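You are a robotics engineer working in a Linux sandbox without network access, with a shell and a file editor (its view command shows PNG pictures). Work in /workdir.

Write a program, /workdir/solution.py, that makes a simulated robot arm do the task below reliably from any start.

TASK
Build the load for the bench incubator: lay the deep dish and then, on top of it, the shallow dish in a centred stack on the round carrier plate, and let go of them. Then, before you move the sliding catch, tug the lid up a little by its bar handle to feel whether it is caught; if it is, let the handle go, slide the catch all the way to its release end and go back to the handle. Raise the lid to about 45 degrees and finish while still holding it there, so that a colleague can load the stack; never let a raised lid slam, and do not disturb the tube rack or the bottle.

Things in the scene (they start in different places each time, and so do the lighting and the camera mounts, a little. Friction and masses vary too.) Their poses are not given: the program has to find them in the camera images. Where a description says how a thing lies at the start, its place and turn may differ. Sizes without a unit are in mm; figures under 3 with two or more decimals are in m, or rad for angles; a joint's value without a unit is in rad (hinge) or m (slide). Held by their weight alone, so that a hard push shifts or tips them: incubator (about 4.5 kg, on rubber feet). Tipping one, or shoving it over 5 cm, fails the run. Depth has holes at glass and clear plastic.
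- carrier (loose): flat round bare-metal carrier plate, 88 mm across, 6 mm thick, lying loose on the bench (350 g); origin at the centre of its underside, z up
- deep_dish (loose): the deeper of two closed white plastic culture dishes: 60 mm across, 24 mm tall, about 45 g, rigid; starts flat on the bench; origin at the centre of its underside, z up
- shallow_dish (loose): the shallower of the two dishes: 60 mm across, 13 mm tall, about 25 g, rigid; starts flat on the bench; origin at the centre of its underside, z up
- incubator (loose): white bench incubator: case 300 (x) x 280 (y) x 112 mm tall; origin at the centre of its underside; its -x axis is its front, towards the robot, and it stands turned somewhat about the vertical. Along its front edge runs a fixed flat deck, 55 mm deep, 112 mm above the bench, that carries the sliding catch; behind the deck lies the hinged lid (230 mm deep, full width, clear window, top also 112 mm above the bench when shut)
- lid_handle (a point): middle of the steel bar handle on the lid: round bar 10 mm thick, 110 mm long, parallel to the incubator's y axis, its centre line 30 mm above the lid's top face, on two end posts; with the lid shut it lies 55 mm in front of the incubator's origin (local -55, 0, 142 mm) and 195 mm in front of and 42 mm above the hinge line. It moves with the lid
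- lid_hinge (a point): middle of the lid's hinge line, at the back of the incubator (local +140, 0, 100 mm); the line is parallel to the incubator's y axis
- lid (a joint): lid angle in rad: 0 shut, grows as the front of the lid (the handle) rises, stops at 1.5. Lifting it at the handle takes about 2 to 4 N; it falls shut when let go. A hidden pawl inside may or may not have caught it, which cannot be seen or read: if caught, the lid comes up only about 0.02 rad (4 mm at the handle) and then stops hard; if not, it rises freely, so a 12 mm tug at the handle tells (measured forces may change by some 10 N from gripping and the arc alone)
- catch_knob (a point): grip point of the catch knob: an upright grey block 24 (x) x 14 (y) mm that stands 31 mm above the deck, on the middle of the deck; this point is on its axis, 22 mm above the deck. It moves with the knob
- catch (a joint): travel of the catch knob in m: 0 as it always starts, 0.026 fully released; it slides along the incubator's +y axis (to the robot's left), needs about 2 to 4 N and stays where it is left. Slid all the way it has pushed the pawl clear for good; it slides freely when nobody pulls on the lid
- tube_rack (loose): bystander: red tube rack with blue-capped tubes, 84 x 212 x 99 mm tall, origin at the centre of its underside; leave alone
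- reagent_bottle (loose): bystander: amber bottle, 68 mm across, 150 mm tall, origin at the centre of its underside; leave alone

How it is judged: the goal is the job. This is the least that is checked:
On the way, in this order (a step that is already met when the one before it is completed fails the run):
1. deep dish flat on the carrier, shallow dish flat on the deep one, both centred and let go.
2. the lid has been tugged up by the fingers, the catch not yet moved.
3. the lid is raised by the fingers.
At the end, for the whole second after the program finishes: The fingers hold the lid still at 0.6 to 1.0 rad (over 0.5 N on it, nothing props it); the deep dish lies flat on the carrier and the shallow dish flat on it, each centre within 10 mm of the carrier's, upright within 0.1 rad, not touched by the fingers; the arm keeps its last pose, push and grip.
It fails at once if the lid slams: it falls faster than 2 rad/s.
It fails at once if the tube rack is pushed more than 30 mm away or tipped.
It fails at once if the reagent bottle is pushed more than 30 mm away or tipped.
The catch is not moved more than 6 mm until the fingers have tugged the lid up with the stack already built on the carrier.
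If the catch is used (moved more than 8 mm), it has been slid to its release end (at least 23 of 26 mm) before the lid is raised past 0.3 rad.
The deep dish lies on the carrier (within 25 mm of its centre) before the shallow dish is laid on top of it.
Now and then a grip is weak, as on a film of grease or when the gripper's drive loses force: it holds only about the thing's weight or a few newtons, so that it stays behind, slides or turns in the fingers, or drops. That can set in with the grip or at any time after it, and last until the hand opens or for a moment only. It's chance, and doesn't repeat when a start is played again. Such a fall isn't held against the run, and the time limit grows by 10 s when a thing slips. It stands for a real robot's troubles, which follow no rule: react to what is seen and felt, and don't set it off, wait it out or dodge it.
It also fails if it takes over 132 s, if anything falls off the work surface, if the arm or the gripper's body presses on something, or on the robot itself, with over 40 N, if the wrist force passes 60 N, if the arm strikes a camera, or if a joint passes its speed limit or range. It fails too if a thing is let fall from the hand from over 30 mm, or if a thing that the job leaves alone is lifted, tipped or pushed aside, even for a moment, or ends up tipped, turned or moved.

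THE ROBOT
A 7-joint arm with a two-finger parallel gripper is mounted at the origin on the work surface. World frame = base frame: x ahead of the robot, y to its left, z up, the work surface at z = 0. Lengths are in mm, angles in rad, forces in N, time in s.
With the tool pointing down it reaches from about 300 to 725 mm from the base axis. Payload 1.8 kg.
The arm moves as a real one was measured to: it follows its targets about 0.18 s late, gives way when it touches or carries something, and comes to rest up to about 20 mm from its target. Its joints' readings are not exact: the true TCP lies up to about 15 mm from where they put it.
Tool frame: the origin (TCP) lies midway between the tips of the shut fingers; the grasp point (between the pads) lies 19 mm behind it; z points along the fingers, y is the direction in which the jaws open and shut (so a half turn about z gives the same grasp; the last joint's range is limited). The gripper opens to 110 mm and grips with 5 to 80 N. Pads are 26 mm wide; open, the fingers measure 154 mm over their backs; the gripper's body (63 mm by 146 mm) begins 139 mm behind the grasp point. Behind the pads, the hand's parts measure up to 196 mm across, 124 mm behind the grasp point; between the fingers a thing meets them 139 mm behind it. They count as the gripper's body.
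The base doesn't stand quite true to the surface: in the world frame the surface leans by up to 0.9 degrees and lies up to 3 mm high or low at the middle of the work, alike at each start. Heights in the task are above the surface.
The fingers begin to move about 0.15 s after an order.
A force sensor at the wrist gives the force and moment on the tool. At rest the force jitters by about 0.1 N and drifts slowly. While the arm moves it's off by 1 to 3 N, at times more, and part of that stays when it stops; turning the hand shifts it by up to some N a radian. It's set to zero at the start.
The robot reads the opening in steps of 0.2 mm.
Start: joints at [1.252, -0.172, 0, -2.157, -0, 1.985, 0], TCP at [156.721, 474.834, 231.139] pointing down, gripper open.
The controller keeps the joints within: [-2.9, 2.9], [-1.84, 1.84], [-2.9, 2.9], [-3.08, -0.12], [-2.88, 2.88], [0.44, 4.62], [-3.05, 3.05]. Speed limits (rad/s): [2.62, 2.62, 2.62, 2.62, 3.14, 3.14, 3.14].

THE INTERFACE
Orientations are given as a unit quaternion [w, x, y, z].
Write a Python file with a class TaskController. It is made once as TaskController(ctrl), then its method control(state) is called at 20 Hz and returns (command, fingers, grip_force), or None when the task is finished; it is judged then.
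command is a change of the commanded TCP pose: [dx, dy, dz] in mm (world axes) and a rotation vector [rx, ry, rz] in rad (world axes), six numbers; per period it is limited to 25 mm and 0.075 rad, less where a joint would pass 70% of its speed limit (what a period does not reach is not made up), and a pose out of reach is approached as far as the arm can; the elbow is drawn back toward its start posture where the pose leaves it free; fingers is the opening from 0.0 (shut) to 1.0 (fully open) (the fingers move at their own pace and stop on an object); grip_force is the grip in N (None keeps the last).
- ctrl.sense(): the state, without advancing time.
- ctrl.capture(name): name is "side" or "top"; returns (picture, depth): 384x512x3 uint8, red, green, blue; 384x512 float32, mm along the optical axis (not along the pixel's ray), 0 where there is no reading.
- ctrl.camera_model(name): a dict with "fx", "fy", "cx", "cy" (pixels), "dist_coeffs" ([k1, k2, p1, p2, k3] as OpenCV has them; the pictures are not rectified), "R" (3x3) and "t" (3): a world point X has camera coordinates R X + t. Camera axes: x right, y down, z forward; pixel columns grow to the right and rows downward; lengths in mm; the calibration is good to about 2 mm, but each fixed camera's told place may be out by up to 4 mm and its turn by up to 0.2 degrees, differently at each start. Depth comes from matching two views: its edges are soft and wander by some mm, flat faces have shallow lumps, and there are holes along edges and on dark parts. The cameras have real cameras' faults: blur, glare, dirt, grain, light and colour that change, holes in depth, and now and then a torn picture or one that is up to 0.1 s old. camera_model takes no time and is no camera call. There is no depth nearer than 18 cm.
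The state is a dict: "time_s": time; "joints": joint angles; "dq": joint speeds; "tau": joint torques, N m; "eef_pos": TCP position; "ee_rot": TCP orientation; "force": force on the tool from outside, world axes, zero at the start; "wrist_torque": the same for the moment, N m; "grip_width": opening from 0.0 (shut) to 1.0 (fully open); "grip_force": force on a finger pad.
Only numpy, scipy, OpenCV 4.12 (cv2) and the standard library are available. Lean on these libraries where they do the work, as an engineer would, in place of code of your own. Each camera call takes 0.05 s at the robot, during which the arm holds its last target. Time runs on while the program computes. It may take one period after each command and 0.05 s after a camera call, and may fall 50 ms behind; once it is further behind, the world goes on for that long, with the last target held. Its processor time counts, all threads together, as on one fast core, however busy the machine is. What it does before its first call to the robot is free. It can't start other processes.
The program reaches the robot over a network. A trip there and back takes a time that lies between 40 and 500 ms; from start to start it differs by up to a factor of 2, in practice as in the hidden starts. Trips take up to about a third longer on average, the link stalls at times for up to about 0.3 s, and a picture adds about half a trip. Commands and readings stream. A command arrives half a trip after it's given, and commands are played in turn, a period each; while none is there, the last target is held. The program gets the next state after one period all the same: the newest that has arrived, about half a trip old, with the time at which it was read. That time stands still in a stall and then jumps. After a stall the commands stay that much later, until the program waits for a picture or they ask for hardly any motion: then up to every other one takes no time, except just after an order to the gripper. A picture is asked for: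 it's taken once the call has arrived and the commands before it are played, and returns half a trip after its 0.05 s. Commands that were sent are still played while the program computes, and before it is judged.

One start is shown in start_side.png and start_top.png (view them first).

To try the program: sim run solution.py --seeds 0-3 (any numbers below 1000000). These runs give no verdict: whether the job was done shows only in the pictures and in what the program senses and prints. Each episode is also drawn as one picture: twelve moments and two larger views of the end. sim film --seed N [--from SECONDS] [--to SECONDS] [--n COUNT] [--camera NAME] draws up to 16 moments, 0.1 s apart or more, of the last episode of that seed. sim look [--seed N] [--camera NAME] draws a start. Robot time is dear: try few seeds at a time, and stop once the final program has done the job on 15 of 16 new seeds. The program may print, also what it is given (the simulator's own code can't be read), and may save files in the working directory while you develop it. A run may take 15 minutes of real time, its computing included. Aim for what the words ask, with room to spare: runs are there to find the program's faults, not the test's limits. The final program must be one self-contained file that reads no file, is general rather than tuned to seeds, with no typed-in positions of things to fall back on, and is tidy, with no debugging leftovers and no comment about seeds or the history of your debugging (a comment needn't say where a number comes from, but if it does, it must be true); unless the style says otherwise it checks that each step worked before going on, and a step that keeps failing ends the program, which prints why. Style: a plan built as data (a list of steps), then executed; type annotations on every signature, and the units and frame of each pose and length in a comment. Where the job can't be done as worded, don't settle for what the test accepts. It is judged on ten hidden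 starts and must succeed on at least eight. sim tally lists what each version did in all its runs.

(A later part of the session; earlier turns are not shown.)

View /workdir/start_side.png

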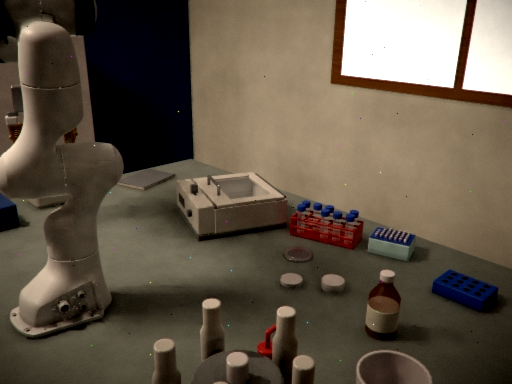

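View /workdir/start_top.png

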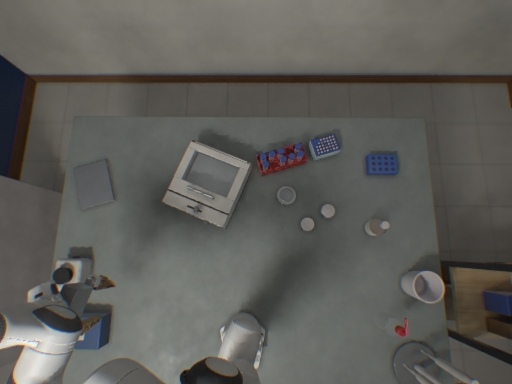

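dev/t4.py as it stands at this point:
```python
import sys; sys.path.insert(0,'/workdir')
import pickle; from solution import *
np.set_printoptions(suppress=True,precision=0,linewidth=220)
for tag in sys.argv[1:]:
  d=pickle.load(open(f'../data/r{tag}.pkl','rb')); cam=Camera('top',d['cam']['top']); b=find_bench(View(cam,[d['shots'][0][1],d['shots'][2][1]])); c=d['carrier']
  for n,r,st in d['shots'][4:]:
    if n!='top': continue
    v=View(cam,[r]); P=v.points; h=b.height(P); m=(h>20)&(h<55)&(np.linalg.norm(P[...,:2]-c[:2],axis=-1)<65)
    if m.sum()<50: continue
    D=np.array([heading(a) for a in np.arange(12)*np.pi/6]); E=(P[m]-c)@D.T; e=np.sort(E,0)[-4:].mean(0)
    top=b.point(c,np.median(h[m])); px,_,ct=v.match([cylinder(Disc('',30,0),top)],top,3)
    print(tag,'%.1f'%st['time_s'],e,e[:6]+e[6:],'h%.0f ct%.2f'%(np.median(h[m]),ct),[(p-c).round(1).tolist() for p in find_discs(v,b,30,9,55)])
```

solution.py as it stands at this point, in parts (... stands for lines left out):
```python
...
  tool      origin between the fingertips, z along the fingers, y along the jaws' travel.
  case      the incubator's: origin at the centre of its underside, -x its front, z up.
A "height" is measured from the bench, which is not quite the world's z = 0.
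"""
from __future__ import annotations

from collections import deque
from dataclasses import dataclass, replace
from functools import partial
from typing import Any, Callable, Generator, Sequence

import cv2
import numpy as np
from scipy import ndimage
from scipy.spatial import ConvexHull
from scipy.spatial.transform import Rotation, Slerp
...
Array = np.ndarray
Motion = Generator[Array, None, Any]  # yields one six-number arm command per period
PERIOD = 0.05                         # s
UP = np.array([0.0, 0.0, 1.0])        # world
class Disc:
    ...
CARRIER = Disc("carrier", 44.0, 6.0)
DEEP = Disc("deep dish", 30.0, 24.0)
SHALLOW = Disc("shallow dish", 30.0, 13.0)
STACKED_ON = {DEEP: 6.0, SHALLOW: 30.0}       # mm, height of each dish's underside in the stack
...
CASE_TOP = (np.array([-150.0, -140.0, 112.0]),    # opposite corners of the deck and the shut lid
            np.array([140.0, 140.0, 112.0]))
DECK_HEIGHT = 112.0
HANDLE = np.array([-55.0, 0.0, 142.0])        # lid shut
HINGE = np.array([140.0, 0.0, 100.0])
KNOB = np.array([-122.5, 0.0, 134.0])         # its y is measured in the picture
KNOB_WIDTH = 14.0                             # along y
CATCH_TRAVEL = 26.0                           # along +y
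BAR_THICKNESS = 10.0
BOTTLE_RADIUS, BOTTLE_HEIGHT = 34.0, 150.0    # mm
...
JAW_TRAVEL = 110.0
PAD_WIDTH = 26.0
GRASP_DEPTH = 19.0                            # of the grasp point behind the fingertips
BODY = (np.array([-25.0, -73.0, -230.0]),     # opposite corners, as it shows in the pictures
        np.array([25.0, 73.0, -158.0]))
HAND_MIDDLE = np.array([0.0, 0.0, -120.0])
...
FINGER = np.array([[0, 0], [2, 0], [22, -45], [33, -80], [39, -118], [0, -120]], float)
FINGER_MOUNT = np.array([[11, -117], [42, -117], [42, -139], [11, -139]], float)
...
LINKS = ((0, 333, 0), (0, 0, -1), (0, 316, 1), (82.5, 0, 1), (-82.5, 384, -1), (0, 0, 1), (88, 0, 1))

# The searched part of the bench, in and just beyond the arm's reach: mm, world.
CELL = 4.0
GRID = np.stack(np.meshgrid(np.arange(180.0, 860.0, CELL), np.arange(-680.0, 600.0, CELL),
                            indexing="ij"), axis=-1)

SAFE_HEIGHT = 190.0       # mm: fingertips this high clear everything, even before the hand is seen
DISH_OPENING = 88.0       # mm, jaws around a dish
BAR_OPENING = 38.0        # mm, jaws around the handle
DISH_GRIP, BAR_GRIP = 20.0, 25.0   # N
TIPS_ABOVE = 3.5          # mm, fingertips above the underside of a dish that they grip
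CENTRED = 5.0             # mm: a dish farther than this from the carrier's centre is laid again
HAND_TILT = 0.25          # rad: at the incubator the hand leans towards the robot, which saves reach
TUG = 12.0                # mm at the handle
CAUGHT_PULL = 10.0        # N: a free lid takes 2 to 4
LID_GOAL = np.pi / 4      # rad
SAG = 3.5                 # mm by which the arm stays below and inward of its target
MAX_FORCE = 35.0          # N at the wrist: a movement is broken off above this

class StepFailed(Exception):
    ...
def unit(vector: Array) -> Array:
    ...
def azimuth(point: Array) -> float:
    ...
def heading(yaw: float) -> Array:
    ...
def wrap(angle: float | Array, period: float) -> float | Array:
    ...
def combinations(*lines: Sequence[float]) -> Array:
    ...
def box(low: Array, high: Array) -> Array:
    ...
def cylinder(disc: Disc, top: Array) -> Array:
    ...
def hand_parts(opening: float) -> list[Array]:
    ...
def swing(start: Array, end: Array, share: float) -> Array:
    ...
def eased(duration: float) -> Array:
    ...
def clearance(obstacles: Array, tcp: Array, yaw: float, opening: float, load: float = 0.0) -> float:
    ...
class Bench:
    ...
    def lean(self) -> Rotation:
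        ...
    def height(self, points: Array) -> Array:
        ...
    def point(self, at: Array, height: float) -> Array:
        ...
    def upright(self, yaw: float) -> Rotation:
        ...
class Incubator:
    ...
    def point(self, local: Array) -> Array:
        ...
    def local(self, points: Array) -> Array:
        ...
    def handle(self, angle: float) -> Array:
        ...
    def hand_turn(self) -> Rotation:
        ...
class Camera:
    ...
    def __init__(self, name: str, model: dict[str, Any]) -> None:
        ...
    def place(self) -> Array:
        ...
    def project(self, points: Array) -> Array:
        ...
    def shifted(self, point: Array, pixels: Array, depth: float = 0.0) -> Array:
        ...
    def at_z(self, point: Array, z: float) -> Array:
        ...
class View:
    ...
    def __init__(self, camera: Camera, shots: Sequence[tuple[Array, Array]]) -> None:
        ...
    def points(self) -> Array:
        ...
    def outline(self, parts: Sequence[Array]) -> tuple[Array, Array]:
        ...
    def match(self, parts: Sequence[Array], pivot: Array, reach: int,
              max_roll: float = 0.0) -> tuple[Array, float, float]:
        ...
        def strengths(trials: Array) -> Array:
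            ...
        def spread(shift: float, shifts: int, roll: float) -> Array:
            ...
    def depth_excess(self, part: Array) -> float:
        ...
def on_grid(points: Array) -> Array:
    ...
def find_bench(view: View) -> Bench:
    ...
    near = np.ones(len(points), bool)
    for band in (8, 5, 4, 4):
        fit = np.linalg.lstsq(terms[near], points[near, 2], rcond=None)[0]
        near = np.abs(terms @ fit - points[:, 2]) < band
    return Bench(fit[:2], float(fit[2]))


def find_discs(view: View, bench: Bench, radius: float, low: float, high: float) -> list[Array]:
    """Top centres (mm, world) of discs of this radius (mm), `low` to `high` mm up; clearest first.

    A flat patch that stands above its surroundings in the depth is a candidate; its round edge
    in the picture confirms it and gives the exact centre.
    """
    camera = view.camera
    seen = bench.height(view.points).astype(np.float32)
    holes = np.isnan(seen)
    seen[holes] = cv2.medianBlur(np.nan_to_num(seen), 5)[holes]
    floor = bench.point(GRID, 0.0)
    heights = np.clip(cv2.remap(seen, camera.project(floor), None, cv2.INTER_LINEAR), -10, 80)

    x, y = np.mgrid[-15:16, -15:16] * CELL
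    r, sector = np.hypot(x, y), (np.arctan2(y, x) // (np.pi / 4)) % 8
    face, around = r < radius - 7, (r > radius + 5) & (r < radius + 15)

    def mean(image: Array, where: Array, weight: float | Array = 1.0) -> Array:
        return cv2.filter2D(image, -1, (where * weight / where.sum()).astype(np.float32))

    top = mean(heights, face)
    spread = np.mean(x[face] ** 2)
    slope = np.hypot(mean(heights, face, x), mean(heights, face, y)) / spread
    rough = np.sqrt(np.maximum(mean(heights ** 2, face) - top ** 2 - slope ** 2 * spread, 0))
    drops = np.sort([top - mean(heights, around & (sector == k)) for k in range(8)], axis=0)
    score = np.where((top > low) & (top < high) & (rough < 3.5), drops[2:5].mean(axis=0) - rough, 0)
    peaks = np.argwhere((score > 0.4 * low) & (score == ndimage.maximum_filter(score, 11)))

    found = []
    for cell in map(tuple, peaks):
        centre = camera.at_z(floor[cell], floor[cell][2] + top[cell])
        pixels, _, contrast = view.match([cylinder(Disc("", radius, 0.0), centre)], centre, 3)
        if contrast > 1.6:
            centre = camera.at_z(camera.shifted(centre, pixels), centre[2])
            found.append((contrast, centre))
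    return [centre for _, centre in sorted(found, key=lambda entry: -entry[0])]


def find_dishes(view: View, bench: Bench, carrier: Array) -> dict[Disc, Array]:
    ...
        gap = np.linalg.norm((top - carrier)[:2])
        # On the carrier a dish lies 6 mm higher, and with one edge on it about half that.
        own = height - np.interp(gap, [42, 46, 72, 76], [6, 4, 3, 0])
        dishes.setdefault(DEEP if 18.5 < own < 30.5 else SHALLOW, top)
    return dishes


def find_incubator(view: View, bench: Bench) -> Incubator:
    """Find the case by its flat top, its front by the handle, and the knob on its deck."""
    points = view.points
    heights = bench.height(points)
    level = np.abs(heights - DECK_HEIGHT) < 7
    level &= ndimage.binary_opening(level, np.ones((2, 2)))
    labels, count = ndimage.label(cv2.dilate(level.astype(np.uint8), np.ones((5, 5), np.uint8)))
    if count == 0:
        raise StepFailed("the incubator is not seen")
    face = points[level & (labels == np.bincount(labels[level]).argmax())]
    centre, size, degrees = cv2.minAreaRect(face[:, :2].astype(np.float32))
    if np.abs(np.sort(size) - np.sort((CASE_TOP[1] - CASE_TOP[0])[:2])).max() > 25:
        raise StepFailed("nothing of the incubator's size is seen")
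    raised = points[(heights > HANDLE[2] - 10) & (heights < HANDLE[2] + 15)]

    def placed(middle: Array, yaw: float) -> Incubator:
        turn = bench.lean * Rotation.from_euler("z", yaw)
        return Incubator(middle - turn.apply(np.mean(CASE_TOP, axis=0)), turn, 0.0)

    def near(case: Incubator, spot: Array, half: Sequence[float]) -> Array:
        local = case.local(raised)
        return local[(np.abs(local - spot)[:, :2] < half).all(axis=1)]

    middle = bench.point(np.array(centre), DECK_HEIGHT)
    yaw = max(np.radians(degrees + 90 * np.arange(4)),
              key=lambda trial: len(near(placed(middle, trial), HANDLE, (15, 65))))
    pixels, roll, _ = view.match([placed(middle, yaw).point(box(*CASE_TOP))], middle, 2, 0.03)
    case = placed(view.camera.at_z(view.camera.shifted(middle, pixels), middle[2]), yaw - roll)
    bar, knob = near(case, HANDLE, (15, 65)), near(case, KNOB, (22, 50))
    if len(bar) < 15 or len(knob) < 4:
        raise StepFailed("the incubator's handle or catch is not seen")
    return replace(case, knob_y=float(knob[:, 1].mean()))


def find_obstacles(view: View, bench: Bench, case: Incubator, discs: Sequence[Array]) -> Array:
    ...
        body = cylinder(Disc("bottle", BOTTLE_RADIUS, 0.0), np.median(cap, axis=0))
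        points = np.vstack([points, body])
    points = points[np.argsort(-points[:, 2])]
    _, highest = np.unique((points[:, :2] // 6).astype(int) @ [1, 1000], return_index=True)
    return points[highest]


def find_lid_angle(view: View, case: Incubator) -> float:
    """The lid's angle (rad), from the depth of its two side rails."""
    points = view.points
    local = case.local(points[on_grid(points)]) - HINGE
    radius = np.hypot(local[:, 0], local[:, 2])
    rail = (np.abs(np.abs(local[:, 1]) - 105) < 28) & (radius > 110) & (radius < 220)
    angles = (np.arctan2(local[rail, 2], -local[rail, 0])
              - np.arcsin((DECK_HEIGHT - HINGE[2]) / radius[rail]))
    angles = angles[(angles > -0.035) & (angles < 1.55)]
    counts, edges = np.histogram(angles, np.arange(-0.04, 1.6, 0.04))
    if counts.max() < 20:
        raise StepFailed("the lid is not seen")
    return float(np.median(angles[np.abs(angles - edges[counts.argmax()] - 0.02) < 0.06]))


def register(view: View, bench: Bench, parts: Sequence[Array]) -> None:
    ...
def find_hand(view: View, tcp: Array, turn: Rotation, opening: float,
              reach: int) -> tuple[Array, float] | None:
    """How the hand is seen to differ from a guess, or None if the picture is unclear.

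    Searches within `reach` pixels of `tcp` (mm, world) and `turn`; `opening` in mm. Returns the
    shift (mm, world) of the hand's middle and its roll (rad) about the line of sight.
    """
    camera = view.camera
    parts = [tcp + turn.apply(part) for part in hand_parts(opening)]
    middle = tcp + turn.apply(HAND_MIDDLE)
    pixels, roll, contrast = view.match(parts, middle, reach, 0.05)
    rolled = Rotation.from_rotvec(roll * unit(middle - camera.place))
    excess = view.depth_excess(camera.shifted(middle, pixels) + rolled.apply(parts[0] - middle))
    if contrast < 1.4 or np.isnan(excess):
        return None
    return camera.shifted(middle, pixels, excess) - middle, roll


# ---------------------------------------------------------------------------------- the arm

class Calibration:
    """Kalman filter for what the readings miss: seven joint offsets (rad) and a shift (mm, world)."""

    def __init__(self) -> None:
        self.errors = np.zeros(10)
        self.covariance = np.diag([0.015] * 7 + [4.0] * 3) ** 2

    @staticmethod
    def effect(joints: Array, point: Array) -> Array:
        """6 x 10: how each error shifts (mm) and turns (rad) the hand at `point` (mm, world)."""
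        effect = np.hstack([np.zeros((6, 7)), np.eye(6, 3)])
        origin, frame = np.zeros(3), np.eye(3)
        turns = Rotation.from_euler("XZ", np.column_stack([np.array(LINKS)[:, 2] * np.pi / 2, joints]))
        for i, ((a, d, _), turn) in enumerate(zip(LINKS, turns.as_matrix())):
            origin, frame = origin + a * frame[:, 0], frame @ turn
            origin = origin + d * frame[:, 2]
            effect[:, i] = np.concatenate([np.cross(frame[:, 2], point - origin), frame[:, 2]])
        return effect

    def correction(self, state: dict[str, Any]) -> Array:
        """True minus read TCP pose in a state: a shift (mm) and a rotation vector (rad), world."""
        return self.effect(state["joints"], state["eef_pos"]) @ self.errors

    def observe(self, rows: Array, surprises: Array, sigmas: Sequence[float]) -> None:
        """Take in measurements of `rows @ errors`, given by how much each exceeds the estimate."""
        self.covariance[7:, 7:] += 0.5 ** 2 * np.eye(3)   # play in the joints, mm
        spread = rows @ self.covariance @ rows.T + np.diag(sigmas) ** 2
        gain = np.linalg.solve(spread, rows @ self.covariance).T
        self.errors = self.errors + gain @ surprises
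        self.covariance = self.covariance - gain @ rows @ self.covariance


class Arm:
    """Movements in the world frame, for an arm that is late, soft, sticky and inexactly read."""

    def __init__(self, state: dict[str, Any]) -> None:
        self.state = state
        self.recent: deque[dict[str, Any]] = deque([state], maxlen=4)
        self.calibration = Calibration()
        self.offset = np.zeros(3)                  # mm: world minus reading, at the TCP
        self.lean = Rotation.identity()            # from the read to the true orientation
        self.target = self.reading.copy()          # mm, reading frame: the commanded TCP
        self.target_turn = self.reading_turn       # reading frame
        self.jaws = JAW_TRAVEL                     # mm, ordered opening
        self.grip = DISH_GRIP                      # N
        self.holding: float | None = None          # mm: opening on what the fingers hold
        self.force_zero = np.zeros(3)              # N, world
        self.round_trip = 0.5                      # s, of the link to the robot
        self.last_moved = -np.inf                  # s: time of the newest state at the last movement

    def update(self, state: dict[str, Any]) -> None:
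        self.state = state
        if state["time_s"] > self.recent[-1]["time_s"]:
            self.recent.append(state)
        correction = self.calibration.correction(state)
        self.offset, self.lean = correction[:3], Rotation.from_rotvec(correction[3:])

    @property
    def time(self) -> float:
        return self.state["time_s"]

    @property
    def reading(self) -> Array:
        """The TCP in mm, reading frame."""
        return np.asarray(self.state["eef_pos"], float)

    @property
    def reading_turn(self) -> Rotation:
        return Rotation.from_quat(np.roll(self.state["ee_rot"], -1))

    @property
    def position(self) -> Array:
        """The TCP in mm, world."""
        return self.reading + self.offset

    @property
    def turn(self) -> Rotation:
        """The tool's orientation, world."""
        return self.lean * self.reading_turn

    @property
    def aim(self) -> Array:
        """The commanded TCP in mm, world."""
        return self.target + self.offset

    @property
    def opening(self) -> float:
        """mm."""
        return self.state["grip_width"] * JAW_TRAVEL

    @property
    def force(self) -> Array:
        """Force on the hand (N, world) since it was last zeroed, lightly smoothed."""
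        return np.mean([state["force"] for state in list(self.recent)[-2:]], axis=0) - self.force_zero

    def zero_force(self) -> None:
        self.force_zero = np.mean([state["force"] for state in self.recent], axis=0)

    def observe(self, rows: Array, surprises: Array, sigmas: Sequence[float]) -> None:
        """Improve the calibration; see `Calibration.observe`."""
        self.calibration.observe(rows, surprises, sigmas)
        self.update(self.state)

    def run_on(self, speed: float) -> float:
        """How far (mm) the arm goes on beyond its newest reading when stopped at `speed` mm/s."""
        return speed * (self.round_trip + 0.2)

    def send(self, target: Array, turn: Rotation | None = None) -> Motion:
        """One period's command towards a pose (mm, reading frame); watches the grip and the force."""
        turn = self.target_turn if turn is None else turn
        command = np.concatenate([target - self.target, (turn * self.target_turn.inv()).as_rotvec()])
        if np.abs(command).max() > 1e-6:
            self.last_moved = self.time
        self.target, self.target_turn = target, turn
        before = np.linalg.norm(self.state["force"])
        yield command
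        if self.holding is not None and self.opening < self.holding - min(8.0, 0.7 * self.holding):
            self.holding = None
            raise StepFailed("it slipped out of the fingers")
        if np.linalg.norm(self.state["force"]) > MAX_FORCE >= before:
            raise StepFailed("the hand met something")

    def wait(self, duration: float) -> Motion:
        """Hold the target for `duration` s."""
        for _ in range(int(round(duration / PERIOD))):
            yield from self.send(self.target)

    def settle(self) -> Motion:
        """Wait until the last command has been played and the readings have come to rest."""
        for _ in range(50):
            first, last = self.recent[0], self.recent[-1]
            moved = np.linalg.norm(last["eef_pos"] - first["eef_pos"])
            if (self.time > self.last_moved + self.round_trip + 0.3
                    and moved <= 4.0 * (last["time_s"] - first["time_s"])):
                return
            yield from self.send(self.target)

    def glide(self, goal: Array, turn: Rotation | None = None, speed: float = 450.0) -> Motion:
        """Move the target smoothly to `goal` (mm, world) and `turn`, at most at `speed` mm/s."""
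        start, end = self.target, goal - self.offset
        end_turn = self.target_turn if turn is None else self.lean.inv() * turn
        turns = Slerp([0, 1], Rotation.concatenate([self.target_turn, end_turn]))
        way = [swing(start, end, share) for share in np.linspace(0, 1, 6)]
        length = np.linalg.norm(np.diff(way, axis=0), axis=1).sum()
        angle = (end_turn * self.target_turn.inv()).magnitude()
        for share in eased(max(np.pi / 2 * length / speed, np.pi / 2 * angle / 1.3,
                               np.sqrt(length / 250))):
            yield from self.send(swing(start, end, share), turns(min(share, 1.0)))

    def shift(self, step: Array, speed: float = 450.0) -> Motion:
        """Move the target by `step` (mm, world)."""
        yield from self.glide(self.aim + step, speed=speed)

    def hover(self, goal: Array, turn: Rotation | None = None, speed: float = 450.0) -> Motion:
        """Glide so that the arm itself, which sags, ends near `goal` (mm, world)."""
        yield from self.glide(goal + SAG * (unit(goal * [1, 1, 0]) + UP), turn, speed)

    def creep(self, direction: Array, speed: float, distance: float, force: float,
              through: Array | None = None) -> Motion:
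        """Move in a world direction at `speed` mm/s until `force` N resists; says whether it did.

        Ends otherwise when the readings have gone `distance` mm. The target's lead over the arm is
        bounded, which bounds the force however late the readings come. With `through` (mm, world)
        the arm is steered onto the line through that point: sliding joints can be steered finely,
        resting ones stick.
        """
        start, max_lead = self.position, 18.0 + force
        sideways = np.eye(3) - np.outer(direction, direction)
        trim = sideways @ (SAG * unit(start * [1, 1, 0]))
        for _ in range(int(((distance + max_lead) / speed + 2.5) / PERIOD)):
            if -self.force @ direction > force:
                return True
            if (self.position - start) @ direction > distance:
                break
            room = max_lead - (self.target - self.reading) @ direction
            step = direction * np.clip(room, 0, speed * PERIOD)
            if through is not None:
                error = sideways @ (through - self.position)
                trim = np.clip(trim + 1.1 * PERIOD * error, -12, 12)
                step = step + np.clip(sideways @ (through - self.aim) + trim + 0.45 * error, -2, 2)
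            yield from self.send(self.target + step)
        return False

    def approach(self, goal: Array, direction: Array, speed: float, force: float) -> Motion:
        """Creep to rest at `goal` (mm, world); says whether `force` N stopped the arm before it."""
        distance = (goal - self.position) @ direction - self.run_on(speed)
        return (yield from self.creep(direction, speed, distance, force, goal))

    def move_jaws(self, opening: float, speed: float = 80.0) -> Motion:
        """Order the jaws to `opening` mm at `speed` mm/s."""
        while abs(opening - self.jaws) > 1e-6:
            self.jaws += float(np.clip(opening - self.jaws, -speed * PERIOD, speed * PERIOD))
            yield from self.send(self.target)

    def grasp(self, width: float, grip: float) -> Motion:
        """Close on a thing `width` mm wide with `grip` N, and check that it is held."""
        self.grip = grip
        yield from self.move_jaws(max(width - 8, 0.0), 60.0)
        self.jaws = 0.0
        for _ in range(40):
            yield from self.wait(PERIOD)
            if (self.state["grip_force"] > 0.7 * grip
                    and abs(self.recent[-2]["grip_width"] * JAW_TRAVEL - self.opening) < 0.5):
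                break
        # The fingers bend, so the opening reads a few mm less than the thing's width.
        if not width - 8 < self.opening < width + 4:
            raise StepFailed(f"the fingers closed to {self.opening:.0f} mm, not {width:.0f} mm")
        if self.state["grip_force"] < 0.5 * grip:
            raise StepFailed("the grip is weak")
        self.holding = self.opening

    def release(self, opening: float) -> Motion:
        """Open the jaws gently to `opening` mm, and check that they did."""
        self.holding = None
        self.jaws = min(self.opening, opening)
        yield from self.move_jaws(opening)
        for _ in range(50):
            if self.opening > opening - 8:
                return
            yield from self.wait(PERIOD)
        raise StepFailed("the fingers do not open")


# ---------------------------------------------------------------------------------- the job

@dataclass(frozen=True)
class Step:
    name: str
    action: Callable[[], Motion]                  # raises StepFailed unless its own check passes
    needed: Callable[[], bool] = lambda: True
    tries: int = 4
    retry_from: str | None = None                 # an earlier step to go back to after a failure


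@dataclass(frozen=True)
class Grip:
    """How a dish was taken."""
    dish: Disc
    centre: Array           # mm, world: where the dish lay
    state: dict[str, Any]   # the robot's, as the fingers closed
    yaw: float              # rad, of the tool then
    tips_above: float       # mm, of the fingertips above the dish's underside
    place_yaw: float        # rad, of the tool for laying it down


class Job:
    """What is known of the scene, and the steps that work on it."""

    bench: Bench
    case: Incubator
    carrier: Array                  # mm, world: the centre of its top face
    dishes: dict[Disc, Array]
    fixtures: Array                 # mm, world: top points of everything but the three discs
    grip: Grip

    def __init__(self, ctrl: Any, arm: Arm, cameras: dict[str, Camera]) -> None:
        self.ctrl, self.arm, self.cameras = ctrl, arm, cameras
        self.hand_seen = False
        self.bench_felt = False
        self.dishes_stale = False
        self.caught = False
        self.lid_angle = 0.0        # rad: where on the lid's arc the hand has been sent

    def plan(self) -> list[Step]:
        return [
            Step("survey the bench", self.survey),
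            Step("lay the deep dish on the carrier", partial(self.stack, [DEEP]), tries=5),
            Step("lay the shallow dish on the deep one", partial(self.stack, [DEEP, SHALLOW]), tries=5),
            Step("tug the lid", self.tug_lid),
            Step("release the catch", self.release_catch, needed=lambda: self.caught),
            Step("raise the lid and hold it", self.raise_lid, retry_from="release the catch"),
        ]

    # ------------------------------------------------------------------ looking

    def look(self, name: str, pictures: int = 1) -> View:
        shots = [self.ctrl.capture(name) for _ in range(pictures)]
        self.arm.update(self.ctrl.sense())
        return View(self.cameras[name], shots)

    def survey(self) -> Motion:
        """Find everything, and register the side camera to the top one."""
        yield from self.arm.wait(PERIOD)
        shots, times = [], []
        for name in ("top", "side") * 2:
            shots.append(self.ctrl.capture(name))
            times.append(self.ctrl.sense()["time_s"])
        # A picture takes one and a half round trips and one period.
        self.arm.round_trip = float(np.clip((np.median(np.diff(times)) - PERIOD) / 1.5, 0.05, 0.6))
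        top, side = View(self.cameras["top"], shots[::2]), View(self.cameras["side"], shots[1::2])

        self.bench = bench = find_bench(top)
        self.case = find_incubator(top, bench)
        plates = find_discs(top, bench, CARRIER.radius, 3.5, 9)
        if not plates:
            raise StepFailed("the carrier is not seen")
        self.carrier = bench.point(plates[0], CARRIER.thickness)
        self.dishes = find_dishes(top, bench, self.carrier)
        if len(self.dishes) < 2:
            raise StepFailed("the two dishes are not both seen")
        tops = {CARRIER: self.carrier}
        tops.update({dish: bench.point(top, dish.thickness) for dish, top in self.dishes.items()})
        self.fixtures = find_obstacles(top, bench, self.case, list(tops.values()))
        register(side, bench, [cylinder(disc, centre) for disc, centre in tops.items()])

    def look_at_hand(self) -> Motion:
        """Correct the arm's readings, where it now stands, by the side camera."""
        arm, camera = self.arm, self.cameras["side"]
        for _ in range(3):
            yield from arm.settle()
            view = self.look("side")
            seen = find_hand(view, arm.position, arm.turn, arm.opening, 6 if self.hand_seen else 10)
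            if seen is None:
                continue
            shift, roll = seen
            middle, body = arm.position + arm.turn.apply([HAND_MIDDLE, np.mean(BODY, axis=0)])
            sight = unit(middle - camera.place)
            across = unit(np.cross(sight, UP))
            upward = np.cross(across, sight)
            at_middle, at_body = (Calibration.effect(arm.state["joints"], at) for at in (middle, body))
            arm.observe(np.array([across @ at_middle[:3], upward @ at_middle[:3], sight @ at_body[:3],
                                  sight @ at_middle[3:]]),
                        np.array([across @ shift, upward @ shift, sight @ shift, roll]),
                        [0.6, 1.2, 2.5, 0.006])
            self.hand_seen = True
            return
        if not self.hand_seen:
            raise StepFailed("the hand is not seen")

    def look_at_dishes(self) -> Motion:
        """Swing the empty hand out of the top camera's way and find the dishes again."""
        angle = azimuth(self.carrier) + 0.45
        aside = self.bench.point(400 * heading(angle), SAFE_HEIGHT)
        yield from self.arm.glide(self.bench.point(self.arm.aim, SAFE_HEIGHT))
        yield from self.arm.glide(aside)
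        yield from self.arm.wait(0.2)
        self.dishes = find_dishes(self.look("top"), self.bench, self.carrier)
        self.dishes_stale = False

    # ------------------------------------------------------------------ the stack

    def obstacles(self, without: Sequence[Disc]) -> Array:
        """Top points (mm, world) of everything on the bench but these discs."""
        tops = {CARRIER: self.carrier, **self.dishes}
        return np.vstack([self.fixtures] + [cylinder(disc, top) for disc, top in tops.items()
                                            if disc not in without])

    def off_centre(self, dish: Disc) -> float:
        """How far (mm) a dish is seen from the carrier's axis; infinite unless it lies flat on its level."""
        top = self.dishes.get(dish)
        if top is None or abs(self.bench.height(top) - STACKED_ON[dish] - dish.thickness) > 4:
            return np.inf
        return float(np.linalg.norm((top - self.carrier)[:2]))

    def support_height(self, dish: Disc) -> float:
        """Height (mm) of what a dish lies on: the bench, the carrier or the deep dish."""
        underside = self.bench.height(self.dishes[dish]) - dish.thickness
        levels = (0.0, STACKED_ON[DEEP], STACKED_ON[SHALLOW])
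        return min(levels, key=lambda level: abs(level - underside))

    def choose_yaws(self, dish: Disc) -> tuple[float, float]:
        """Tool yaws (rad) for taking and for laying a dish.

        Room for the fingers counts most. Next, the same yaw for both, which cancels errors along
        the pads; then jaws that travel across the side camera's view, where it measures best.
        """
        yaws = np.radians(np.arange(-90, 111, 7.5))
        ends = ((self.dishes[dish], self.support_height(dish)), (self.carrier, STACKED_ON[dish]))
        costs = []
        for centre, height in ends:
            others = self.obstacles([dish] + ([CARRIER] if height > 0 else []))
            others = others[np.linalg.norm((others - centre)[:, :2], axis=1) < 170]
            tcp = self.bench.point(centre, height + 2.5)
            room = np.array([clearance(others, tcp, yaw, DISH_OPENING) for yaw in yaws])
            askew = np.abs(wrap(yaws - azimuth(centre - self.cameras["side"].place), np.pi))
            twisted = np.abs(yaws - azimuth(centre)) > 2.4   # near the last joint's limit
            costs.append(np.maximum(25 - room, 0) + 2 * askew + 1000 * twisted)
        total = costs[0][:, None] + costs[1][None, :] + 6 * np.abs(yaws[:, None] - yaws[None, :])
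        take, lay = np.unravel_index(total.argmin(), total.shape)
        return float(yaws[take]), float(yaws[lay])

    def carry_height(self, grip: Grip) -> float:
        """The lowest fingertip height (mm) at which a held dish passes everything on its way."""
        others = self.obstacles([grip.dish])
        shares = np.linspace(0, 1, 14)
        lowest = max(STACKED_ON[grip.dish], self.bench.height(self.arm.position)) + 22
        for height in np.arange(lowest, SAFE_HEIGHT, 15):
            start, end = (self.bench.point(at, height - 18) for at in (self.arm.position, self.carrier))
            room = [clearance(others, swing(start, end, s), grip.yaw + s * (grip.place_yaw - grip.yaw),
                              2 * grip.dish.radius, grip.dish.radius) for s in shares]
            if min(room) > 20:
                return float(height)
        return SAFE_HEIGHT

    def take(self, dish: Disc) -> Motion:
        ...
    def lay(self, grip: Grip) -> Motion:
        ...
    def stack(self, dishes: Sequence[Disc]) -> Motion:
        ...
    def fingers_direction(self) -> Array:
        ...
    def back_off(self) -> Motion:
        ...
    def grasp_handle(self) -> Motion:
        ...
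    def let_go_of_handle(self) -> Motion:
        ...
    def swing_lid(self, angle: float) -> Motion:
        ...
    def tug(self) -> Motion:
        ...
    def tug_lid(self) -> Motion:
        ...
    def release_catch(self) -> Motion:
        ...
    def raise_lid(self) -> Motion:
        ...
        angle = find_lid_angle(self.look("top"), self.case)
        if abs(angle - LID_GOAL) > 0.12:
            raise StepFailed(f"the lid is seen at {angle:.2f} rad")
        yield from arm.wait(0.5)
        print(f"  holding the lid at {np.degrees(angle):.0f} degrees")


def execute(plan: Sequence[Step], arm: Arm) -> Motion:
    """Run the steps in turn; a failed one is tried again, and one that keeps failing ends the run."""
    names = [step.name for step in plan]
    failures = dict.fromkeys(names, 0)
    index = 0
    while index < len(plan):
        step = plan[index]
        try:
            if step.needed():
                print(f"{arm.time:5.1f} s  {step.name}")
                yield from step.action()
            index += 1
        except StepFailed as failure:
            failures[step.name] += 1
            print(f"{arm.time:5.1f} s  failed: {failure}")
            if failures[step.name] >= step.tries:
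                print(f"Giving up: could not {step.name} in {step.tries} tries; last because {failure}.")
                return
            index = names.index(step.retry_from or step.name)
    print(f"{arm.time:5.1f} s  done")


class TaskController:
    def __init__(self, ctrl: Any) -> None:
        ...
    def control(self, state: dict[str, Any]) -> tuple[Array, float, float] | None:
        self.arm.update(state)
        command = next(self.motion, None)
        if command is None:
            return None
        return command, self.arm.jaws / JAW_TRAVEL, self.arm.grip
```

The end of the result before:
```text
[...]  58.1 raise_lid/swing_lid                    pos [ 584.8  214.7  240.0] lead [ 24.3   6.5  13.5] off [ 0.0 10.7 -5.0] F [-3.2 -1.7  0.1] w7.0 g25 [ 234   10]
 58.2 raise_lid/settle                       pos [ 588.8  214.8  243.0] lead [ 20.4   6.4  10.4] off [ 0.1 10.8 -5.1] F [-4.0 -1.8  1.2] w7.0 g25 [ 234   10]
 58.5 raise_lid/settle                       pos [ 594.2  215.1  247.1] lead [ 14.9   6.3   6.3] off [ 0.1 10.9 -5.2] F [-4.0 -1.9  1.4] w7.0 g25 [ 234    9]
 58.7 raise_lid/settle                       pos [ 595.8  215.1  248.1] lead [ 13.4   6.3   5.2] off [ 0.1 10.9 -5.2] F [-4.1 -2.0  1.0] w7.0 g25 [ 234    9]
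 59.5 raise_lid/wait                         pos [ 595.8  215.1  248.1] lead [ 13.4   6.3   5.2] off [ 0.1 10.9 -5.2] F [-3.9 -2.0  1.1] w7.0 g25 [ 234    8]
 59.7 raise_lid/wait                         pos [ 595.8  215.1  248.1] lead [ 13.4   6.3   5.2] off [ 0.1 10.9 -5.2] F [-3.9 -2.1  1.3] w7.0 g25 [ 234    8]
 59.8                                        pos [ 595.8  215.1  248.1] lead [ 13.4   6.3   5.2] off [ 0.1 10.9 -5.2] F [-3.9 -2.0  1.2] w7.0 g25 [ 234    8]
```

```bash
cd /workdir; cat > dev/ed.py <<'E'
s=open('/workdir/solution.py').read()
def rep(a,b,n=1):
    global s
    assert s.count(a)==n,(a,s.count(a)); s=s.replace(a,b)
def between(a,b,new):
    global s
    i=s.index(a); j=s.index(b,i); s=s[:i]+new+s[j:]
def save(): open('/workdir/solution.py','w').write(s)
E
cat > dev/e2.py <<'E'
from ed import *
rep("DISH_GRIP, BAR_GRIP = 20.0, 25.0","DISH_GRIP, BAR_GRIP = 15.0, 25.0")
rep("TIPS_ABOVE = 3.5          # mm, fingertips above the underside of a dish that they grip\n","TIPS_ABOVE = 5.0          # mm, fingertips above a gripped dish's underside: clear of what it is laid on\n")
rep("from the carrier's centre is laid again\n","from the carrier's centre is put right\nNUDGE = 16.0              # mm: up to this far the jaws push it to the centre; beyond, it is laid again\n")
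# perception
rep("low: float, high: float) -> list[Array]:","low: float,\n               high: float) -> list[tuple[Array, float]]:")
rep("""mm up; clearest first.

    A flat patch that stands above its surroundings in the depth is a candidate; its round edge
    in the picture confirms it and gives the exact centre.
""","""mm up.

    A flat patch that stands above its surroundings in the depth is a candidate; its round edge
    in the picture gives the exact centre. Each comes with that edge's contrast, the best first.
""")
between("        if contrast > 1.6:\n            centre = camera","def find_incubator",'''        found.append((camera.at_z(camera.shifted(centre, pixels), centre[2]), contrast))
    return sorted(found, key=lambda entry: -entry[1])


def find_dishes(view: View, bench: Bench, carrier: Array) -> dict[Disc, Array]:
    """Top centres (mm, world) of the dishes that show; `carrier` is its centre (mm, world)."""
    dishes: dict[Disc, Array] = {}
    for top, contrast in find_discs(view, bench, DEEP.radius, 9, 50):
        gap = np.linalg.norm((top - carrier)[:2])
        # On the carrier a dish lies 6 mm higher, and with one edge on it about half that.
        tall = bench.height(top) - np.interp(gap, [42, 46, 72, 76], [6, 4, 3, 0])
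        if gap < CARRIER.radius and tall > 30.5:    # white on white, so its edge may be faint
            dishes.setdefault(SHALLOW, top)
        elif tall < 30.5 and contrast > (1.3 if gap < CARRIER.radius else 1.7):
            dishes.setdefault(DEEP if tall > 18.5 else SHALLOW, top)
    return dishes


def find_overhang(view: View, bench: Bench, carrier: Array) -> Array:
    """How far and which way (mm, world) the dishes on the carrier stand out of a centred stack.

    This is the only sign of where the deep dish lies once the shallow one covers it.
    """
    points = view.points
    heights = bench.height(points)
    points = points[(heights > 20) & (heights < 55)
                    & (np.linalg.norm((points - carrier)[..., :2], axis=-1) < 58)]
    if len(points) < 30:
        return np.zeros(3)
    ways = np.array([heading(yaw) for yaw in np.linspace(0, 2 * np.pi, 24, endpoint=False)])
    beyond = np.maximum(np.sort((points - carrier) @ ways.T, axis=0)[-4:].mean(axis=0) - DEEP.radius, 0)
    return beyond.max() * unit(beyond @ ways) if beyond.any() else np.zeros(3)


''')
rep("    return replace(case, knob_y=float(knob[:, 1].mean()))","""    # The hinge blurs the top's back edge, so the handle has the last word along x.
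    return Incubator(case.point(np.array([bar[:, 0].mean() - HANDLE[0], 0, 0])), case.turn,
                     float(knob[:, 1].mean()))""")
rep("from dataclasses import dataclass, replace","from dataclasses import dataclass")
rep('''case: Incubator) -> float:
    """The lid's angle (rad), from the depth of its two side rails."""''','''case: Incubator) -> float | None:
    """The lid's angle (rad), from the depth of its two side rails; None if they are hidden."""''')
rep('''        raise StepFailed("the lid is not seen")''','''        return None''')
rep('''        if not plates:
            raise StepFailed("the carrier is not seen")
        self.carrier = bench.point(plates[0], ''','''        if not plates or plates[0][1] < 1.4:
            raise StepFailed("the carrier is not seen")
        self.carrier = bench.point(plates[0][0], ''')
# arm
between("    def run_on(","    def send(","")
rep("        self.jaws = JAW_TRAVEL  ","        self.trim = np.zeros(3)                    # mm, world: lead of the target that steers the arm\n        self.jaws = JAW_TRAVEL  ")
rep('''        yield from self.glide(goal + SAG * (unit(goal * [1, 1, 0]) + UP), turn, speed)''','''        self.trim = SAG * heading(azimuth(goal))
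        yield from self.glide(goal + self.trim + SAG * UP, turn, speed)''')
between("    def creep(","    def move_jaws",'''    def creep(self, direction: Array, speed: float, distance: float, force: float,
              through: Array | None = None, arrived: Callable[[], bool] = lambda: False) -> Motion:
        """Move in a world direction at `speed` mm/s until `force` N resists; says whether it did.

        Ends otherwise when the target has gone `distance` mm, or on `arrived`. The target's lead
        over the arm is bounded, which bounds the force however late the readings come. With
        `through` (mm, world) the arm is steered onto the line through that point: sliding joints
        can be steered finely, resting ones stick.
        """
        sideways = np.eye(3) - np.outer(direction, direction)
        for _ in range(int((distance / speed + 2.0) / PERIOD)):
            if -self.force @ direction > force:
                return True
            if distance <= 0 or arrived():
                break
            room = 22.0 + 2 * force - (self.target - self.reading) @ direction
            advance = float(np.clip(room, 0, min(speed * PERIOD, distance)))
            distance -= advance
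            step = advance * direction
            if through is not None:
                error = sideways @ (through - self.position)
                self.trim = np.clip(self.trim + 1.1 * PERIOD * error, -14, 14)
                step += np.clip(sideways @ (through - self.aim + self.trim) + 0.45 * error, -2, 2)
            yield from self.send(self.target + step)
        return False

    def approach(self, goal: Array, direction: Array, speed: float, force: float) -> Motion:
        """Creep to rest at `goal` (mm, world); says whether `force` N stopped the arm before it."""
        distance = (goal - self.aim) @ direction - 1
        for _ in range(3):
            if (yield from self.creep(direction, speed, distance, force, goal)):
                return True
            yield from self.settle()
            if -self.force @ direction > force / 2:
                return True
            distance = (goal - self.position) @ direction
            if distance < 1.5:
                break
        return False

''')
rep('''        if self.state["grip_force"] < 0.5 * grip:
            raise''','''        if self.grip_is_weak:
            raise''')
rep('''    def zero_force(''','''    @property
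    def grip_is_weak(self) -> bool:
        return self.state["grip_force"] < 0.5 * self.grip

    def zero_force(''')
# job
rep("        self.dishes_stale = False\n        self.caught = False\n","        self.dishes_stale = False   # the hand has been at the dishes since they were last seen\n        self.overhang = np.zeros(3)  # mm, world; see `find_overhang`\n        self.caught = False\n        self.ready_to_raise = False  # the handle is held, and the last tug found the lid free\n")
between('''        self.dishes = find_dishes(self.look("top"), self.bench''',"    # ------------------------------------------------------------------ the stack",'''        view = self.look("top", 2)
        self.dishes = find_dishes(view, self.bench, self.carrier)
        self.overhang = find_overhang(view, self.bench, self.carrier)
        self.dishes_stale = False

    def look_at_lid(self) -> float:
        """The lid's angle (rad); if the arm hides it, the angle at which the hand would hold it."""
        seen = find_lid_angle(self.look("top"), self.case)
        if seen is not None:
            return seen
        held, shut = self.case.local(self.arm.position - GRASP_DEPTH * self.fingers_direction), HANDLE
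        return float(np.subtract(*(np.arctan2(p[2] - HINGE[2], HINGE[0] - p[0]) for p in (held, shut))))

''')
between("    def off_centre(","    def support_height",'''    def off_centre(self, dish: Disc) -> Array:
        """A dish's offset (mm, world) from the carrier's axis; infinite unless it lies on its level."""
        top = self.dishes.get(dish)
        if top is None or abs(self.bench.height(top) - STACKED_ON[dish] - dish.thickness) > 4:
            return np.full(3, np.inf)
        return (top - self.carrier) * [1, 1, 0]

    def stack_error(self, dish: Disc) -> Array:
        """The worst offset (mm, world) in the stack that this dish tops."""
        own = self.off_centre(dish)
        covered = dish == SHALLOW and np.linalg.norm(self.overhang) > np.linalg.norm(own) + 1
        return self.overhang if covered else own

''')
between("    def choose_yaws(","    def carry_height",'''    def yaw_costs(self, centre: Array, height: float, opening: float, without: Sequence[Disc]) -> Array:
        """How cramped the hand is at each of YAWS around `centre` (mm, world), in mm of missing room.

        Its tips are `height` mm up and `opening` mm apart; the discs in `without` are no obstacle.
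        """
        others = self.obstacles([*without, CARRIER] if height > CARRIER.thickness else without)
        others = others[np.linalg.norm((others - centre)[:, :2], axis=1) < 180]
        tcp = self.bench.point(centre, height)
        room = np.array([clearance(others, tcp, yaw, opening) for yaw in YAWS])
        twisted = np.abs(YAWS - azimuth(centre)) > 2.4   # near the last joint's limit
        return np.maximum(25 - room, 0) + 1000 * twisted

    def choose_yaws(self, dish: Disc) -> tuple[float, float]:
        """Tool yaws (rad) for taking and for laying a dish.

        Room for the fingers counts most. Next, the same yaw for both, which cancels errors along
        the pads; then jaws that travel across the side camera's view, where it measures best.
        """
        ends = ((self.dishes[dish], self.support_height(dish)), (self.carrier, STACKED_ON[dish]))
        take, lay = (self.yaw_costs(centre, height + 2, DISH_OPENING, [dish])
                     + 2 * np.abs(wrap(YAWS - azimuth(centre - self.cameras["side"].place), np.pi))
                     for centre, height in ends)
        total = take[:, None] + lay[None, :] + 6 * np.abs(YAWS[:, None] - YAWS[None, :])
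        i, j = np.unravel_index(total.argmin(), total.shape)
        return float(YAWS[i]), float(YAWS[j])

''')
rep("SAFE_HEIGHT = 190.0","YAWS = np.radians(np.arange(-90, 111, 7.5))   # rad, world: tool yaws to choose from at the dishes\nSAFE_HEIGHT = 190.0")
between("    def take(","def execute(",'''    def close_around(self, centre: Array, support: float, yaw: float, opening: float) -> Motion:
        """Come down around a dish, to just above what it lies on, and close the jaws.

        `centre` is in mm, world, the support's height and the jaws' `opening` in mm, `yaw` in rad.
        """
        arm, bench = self.arm, self.bench
        self.dishes_stale = True
        arm.jaws = opening
        yield from arm.hover(bench.point(centre, SAFE_HEIGHT), bench.upright(yaw))
        if not self.hand_seen:
            yield from self.look_at_hand()
        above = max(support + 36, bench.height(centre) + 14)
        yield from arm.hover(bench.point(centre, above), bench.upright(yaw), 250)
        yield from self.look_at_hand()
        arm.zero_force()
        # The first time the fingertips go on until they touch, which fixes the hand's true height.
        goal = bench.point(centre, support + (TIPS_ABOVE if self.bench_felt else -30))
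        if (yield from arm.approach(goal, -UP, 15.0, 3.0)):
            too_high = bench.height(arm.position) - support
            if too_high > 9:
                raise StepFailed(f"the fingertips touched something {too_high:.0f} mm too high")
            print(f"  DBG touched at {too_high:.1f}")
            if not self.bench_felt:
                effect = Calibration.effect(arm.state["joints"], arm.position)
                arm.observe(effect[2:3], np.array([0.5 - too_high]), [0.7])
                self.bench_felt = True
            yield from arm.shift(UP * (arm.position[2] + 3 * SAG - arm.aim[2]))
        elif not self.bench_felt:
            raise StepFailed("the fingertips do not find the bench")
        if np.linalg.norm((arm.position - centre)[:2]) > 8:
            raise StepFailed("the hand does not come down around the dish")
        yield from arm.grasp(2 * DEEP.radius, DISH_GRIP)

    def take(self, dish: Disc) -> Motion:
        """Grip a dish where it lies."""
        arm = self.arm
        centre, support = self.dishes[dish], self.support_height(dish)
        yaw, place_yaw = self.choose_yaws(dish)
        yield from self.close_around(centre, support, yaw, DISH_OPENING)
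        self.grip = Grip(dish, centre, arm.state, yaw, self.bench.height(arm.position) - support, place_yaw)
        print("  DBG grip", (arm.position - centre).round(1), round(self.grip.tips_above, 1), round(arm.opening,1), np.degrees([yaw, place_yaw]))

    def lay(self, grip: Grip) -> Motion:
        """Carry the held dish to the stack, set it down by feel and let go."""
        arm, bench = self.arm, self.bench
        height, rest = self.carry_height(grip), STACKED_ON[grip.dish] + grip.tips_above
        yield from arm.shift(UP * (height + SAG - bench.height(arm.aim)), 150)
        yield from arm.hover(bench.point(self.carrier, height), bench.upright(grip.place_yaw), 220)
        yield from arm.hover(bench.point(self.carrier, rest + 23), speed=150)
        yield from self.look_at_hand()
        # The jaws centre the dish along their travel; along the pads it stays where it lay.
        taken_at = grip.state["eef_pos"] + arm.calibration.correction(grip.state)[:3]
        along_pads = (grip.centre - taken_at) @ heading(grip.yaw)
        spot = self.carrier - along_pads * heading(grip.place_yaw)
        arm.zero_force()
        if not ((yield from arm.creep(-UP, 12.0, bench.height(arm.aim) - rest - 1, 3.0, spot))
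                or (yield from arm.creep(-UP, 5.0, 25.0, 1.5, spot))):
            raise StepFailed("the dish meets nothing to rest on")
        print("  DBG lay", (arm.position - spot)[:2].round(1), round(bench.height(arm.position) - rest, 1), round(along_pads, 1))
        # With the pressure off, the opening fingers drag nothing along.
        yield from arm.shift(UP * (arm.position[2] + 1.5 * SAG - arm.aim[2]))
        yield from arm.wait(0.2)
        yield from arm.release(DISH_OPENING - 4)
        self.dbg = arm.position - spot

    def square_up(self, error: Array) -> Motion:
        """Close the jaws on the carrier's axis, across the offset `error` (mm, world), and let go."""
        opening = min(DISH_OPENING + 1.5 * np.linalg.norm(error), JAW_TRAVEL)
        askew = np.abs(wrap(YAWS + np.pi / 2 - azimuth(error), np.pi))
        costs = self.yaw_costs(self.carrier, STACKED_ON[DEEP] + 2, opening, [DEEP, SHALLOW]) + 25 * askew
        top = self.bench.point(self.carrier, STACKED_ON[SHALLOW] + SHALLOW.thickness)
        yield from self.close_around(top, STACKED_ON[DEEP] + 2, float(YAWS[costs.argmin()]), opening)
        yield from self.arm.release(DISH_OPENING)
        self.dbg = self.arm.position - self.carrier

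    def stack(self, dishes: Sequence[Disc]) -> Motion:
        """Put right the lowest of these dishes that is not in its place, and check the top one."""
        arm, last = self.arm, dishes[-1]
        if arm.holding is None:
            if self.dishes_stale:
                yield from arm.release(DISH_OPENING)
                yield from self.look_at_dishes()
            for dish in dishes:
                if dish in self.dishes and np.linalg.norm(self.stack_error(dish)) > CENTRED:
                    if np.linalg.norm(self.off_centre(dish)) < NUDGE:
                        yield from self.square_up(self.stack_error(dish))
                    else:
                        yield from self.take(dish)
                    break
        if arm.holding is not None:
            yield from self.lay(self.grip)
        if self.dishes_stale:
            yield from self.look_at_dishes()
        error = np.linalg.norm(self.stack_error(last))
        print("  DBG", {d.name: ((p - self.carrier).round(1), (p - self.carrier - getattr(self,'dbg',0))[:2].round(1)) for d, p in self.dishes.items()}, self.overhang.round(1), (self.arm.calibration.errors * ([1000] * 7 + [1] * 3)).round())
        if last not in self.dishes:
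            self.dishes_stale = True
            raise StepFailed(f"the {last.name} is not seen")
        if error > CENTRED:
            raise StepFailed(f"the {last.name} is not in the stack" if error == np.inf
                             else f"the stack is {error:.1f} mm off centre")
        print(f"  the stack is centred within {error:.1f} mm")

    # ------------------------------------------------------------------ the lid

    @property
    def fingers_direction(self) -> Array:
        """Tool z at the incubator, world."""
        return self.case.hand_turn.apply(UP)

    def swing_lid(self, angle: float) -> Motion:
        """Move the target along the handle's arc to a lid angle (rad)."""
        arm, case, start = self.arm, self.case, self.lid_angle
        for share in eased(0.4 + abs(angle - start) / 0.2):
            following = start + share * (angle - start)
            step = case.handle(following) - case.handle(self.lid_angle)
            self.lid_angle = following
            yield from arm.send(arm.target + step)
            if angle > start and -arm.force @ unit(step) > 1.5 * CAUGHT_PULL:
                raise StepFailed("the lid resists")

    def let_go_of_handle(self) -> Motion:
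        """Lower a held lid until it rests, only then open the fingers, and draw them clear."""
        arm = self.arm
        if arm.holding is not None:
            yield from self.swing_lid(0.0)
            if not (yield from arm.creep(-UP, 15.0, 45.0, 3.5)):
                raise StepFailed("the lid does not come to rest")
            yield from arm.shift(UP * (arm.position[2] + SAG - arm.aim[2]))
        rise = HANDLE[2] + 32 - self.bench.height(arm.aim)
        if rise > 0:
            yield from arm.release(BAR_OPENING)
            yield from arm.shift(self.fingers_direction * rise / self.fingers_direction[2], 200)

    def grasp_handle(self) -> Motion:
        """Take the shut lid's handle."""
        arm, case, inward = self.arm, self.case, self.fingers_direction
        yield from self.let_go_of_handle()
        arm.jaws = BAR_OPENING
        tcp = case.handle(0.0) + GRASP_DEPTH * inward
        yield from arm.hover(tcp - 55 * inward, case.hand_turn)
        yield from arm.hover(tcp - 42 * inward, case.hand_turn)
        yield from self.look_at_hand()
        arm.zero_force()
        blocked = yield from arm.approach(tcp, inward, 20.0, 4.0)
        print("  DBG handle", case.turn.apply(arm.position - tcp, inverse=True).round(1))
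        if blocked or np.linalg.norm(arm.position - tcp) > 8:
            raise StepFailed("the fingers do not come down around the handle")
        arm.zero_force()
        yield from arm.grasp(BAR_THICKNESS, BAR_GRIP)
        print("  DBG handle", case.turn.apply(arm.position - tcp, inverse=True).round(1), arm.force.round(1))
        self.lid_angle = 0.0

    def tug_lid(self) -> Motion:
        """Tug at the handle to feel whether the lid is caught; the camera checks what is felt."""
        arm, case = self.arm, self.case
        yield from self.grasp_handle()
        start, target = arm.position, arm.target
        direction, radius = unit(case.handle(0.06) - case.handle(0.0)), np.linalg.norm(HANDLE - HINGE)

        def rise() -> float:
            return (arm.position - start) @ direction

        # The arm runs on for a few mm after its readings have been taken.
        yield from arm.creep(direction, 12.0, 55.0, CAUGHT_PULL, arrived=lambda: rise() > TUG - 3)
        self.lid_angle = float((arm.target - target) @ direction / radius)
        yield from arm.settle()
        pull, lid_rise = -arm.force @ direction, radius * self.look_at_lid()
        print(f"  tug: hand up {rise():.1f} mm, lid up {lid_rise:.1f} mm, pull {pull:.1f} N")
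        self.caught = bool(pull > 0.8 * CAUGHT_PULL and lid_rise < 8)
        if not self.caught and (lid_rise < 8 or rise() - lid_rise > 6 or arm.grip_is_weak):
            raise StepFailed("the handle is not held firmly")
        self.ready_to_raise = not self.caught
        print("  the lid is " + ("caught" if self.caught else "free"))

    def release_catch(self) -> Motion:
        """Let the handle go and push the knob to its end stop with the side of the shut fingers."""
        arm, case, inward = self.arm, self.case, self.fingers_direction
        yield from self.let_go_of_handle()
        arm.jaws = 0.0
        slide = case.turn.apply([0.0, 1.0, 0.0])
        touching = case.point(np.array([KNOB[0], case.knob_y - (KNOB_WIDTH + PAD_WIDTH) / 2,
                                        DECK_HEIGHT + 11]))
        start = touching - 12 * slide
        yield from arm.hover(start - 50 * inward, case.hand_turn)
        yield from arm.settle()
        arm.zero_force()
        if (yield from arm.approach(start, inward, 28.0, 4.0)):
            raise StepFailed("the fingers do not come down beside the knob")
        arm.zero_force()

        def travel() -> float:
            return (arm.position - touching) @ slide

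        yield from arm.creep(slide, 16.0, 90.0, 9.0, arrived=lambda: travel() > CATCH_TRAVEL + 10)
        yield from arm.settle()
        pushed, force = travel(), -arm.force @ slide
        print(f"  catch: pushed {pushed:.1f} mm, against {force:.1f} N at the end")
        print("  DBG", case.local(arm.position).round(1))
        yield from arm.shift(slide * ((arm.position - arm.aim) @ slide - 12))
        yield from arm.shift(-50 * inward, 200)
        if force < 8 or abs(pushed - CATCH_TRAVEL) > 9:
            raise StepFailed("the catch's end stop is not felt where it should be")
        self.caught = False

    def raise_lid(self) -> Motion:
        """Raise the lid to its goal, see that it stays there, and keep holding it."""
        arm = self.arm
        if not self.ready_to_raise:
            yield from self.tug_lid()
            if self.caught:
                raise StepFailed("the lid is still caught")
        self.ready_to_raise = False
        missing = LID_GOAL + 0.03 - self.lid_angle    # the arm trails its target by about this much
        for _ in range(3):
            yield from self.swing_lid(self.lid_angle + missing)
            yield from arm.settle()
            angle = self.look_at_lid()
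            missing = LID_GOAL - angle
            if not 0.06 < abs(missing) < 0.25:
                break
        yield from arm.wait(0.4)
        later = self.look_at_lid()
        yield from arm.wait(PERIOD)
        if abs(missing) > 0.1 or abs(later - angle) > 0.025:
            raise StepFailed(f"the lid is seen at {angle:.2f} rad and then at {later:.2f} rad")
        print(f"  holding the lid at {np.degrees(later):.0f} degrees")
        print("  DBG", arm.force.round(1), arm.opening, arm.state["grip_force"])


''')
save()
E
cd dev; python3 e2.py; python3 - <<'E'
import sys; sys.path.insert(0,'..')
import pickle; from solution import *
for tag in('38394','60458'):
  d=pickle.load(open(f'../data/r{tag}.pkl','rb')); cam=Camera('top',d['cam']['top']); b=find_bench(View(cam,[d['shots'][0][1],d['shots'][2][1]])); c=d['carrier']
  for n,r,st in d['shots'][4:]:
    if n=='top': v=View(cam,[r]); print(st['time_s'],{k.name:(p-c).round(1) for k,p in find_dishes(v,b,c).items()},find_overhang(v,b,c).round(1),[((p-c).round(),round(k,2)) for p,k in find_discs(v,b,30,9,50)])
E
```

```text
25.85 {'shallow dish': array([141.6, -91. ,   3.9]), 'deep dish': array([ 4. , -0.4, 22.6])} [ 0.1 -0.   0. ] [(array([142., -91.,   4.]), 2.66), (array([ 4., -0., 23.]), 1.91), (array([ 241., -419.,   20.]), 1.3), (array([ 197., -418.,   22.]), 1.24)]
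44.375 {'shallow dish': array([-2.9,  7.7, 36. ])} [-2.8  6.9  0. ] [(array([-3.,  8., 36.]), 1.86), (array([ 242., -419.,   19.]), 1.3), (array([ 197., -418.,   22.]), 1.22)]
66.1 {'shallow dish': array([ 0.1,  2.6, 35.5])} [-8.7 13.6  0. ] [(array([ 0.,  3., 35.]), 1.51), (array([ 241., -419.,   21.]), 1.28), (array([ 198., -418.,   21.]), 1.22)]
67.8583 {'shallow dish': array([-0.1,  2.5, 35.4])} [-8.7 13.2  0. ] [(array([-0.,  3., 35.]), 1.51), (array([ 241., -419.,   21.]), 1.3), (array([ 197., -418.,   22.]), 1.22)]
68.975 {'shallow dish': array([-0.6,  2.7, 36.1])} [-8.2 12.7  0. ] [(array([-1.,  3., 36.]), 1.54), (array([ 241., -419.,   20.]), 1.29), (array([ 197., -418.,   22.]), 1.24)]
26.1 {'shallow dish': array([-88.3, -60.7,   5.8]), 'deep dish': array([ 1.8, -4.1, 23.8])} [ 0.7 -0.5  0. ] [(array([-88., -61.,   6.]), 2.45), (array([ 2., -4., 24.]), 2.01), (array([ 172., -417.,   22.]), 1.41), (array([ 130., -416.,   22.]), 1.22)]
43.725 {'shallow dish': array([ 1.3,  0. , 36.3])} [0.3 0.2 0. ] [(array([ 1.,  0., 36.]), 1.97), (array([ 173., -418.,   21.]), 1.43), (array([ 131., -417.,   21.]), 1.2)]
55.15 {'shallow dish': array([ 1.3, -0.1, 37.5])} [ 5.3 -1.6  0. ] [(array([ 1., -0., 37.]), 1.84), (array([ 172., -417.,   22.]), 1.44), (array([ 128., -416.,   22.]), 1.27)]
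59.25 {'shallow dish': array([ 1.5, -0.1, 36.8])} [0.5 0.  0. ] [(array([ 1., -0., 37.]), 1.92), (array([ 172., -417.,   22.]), 1.41), (array([ 130., -417.,   21.]), 1.23)]
```

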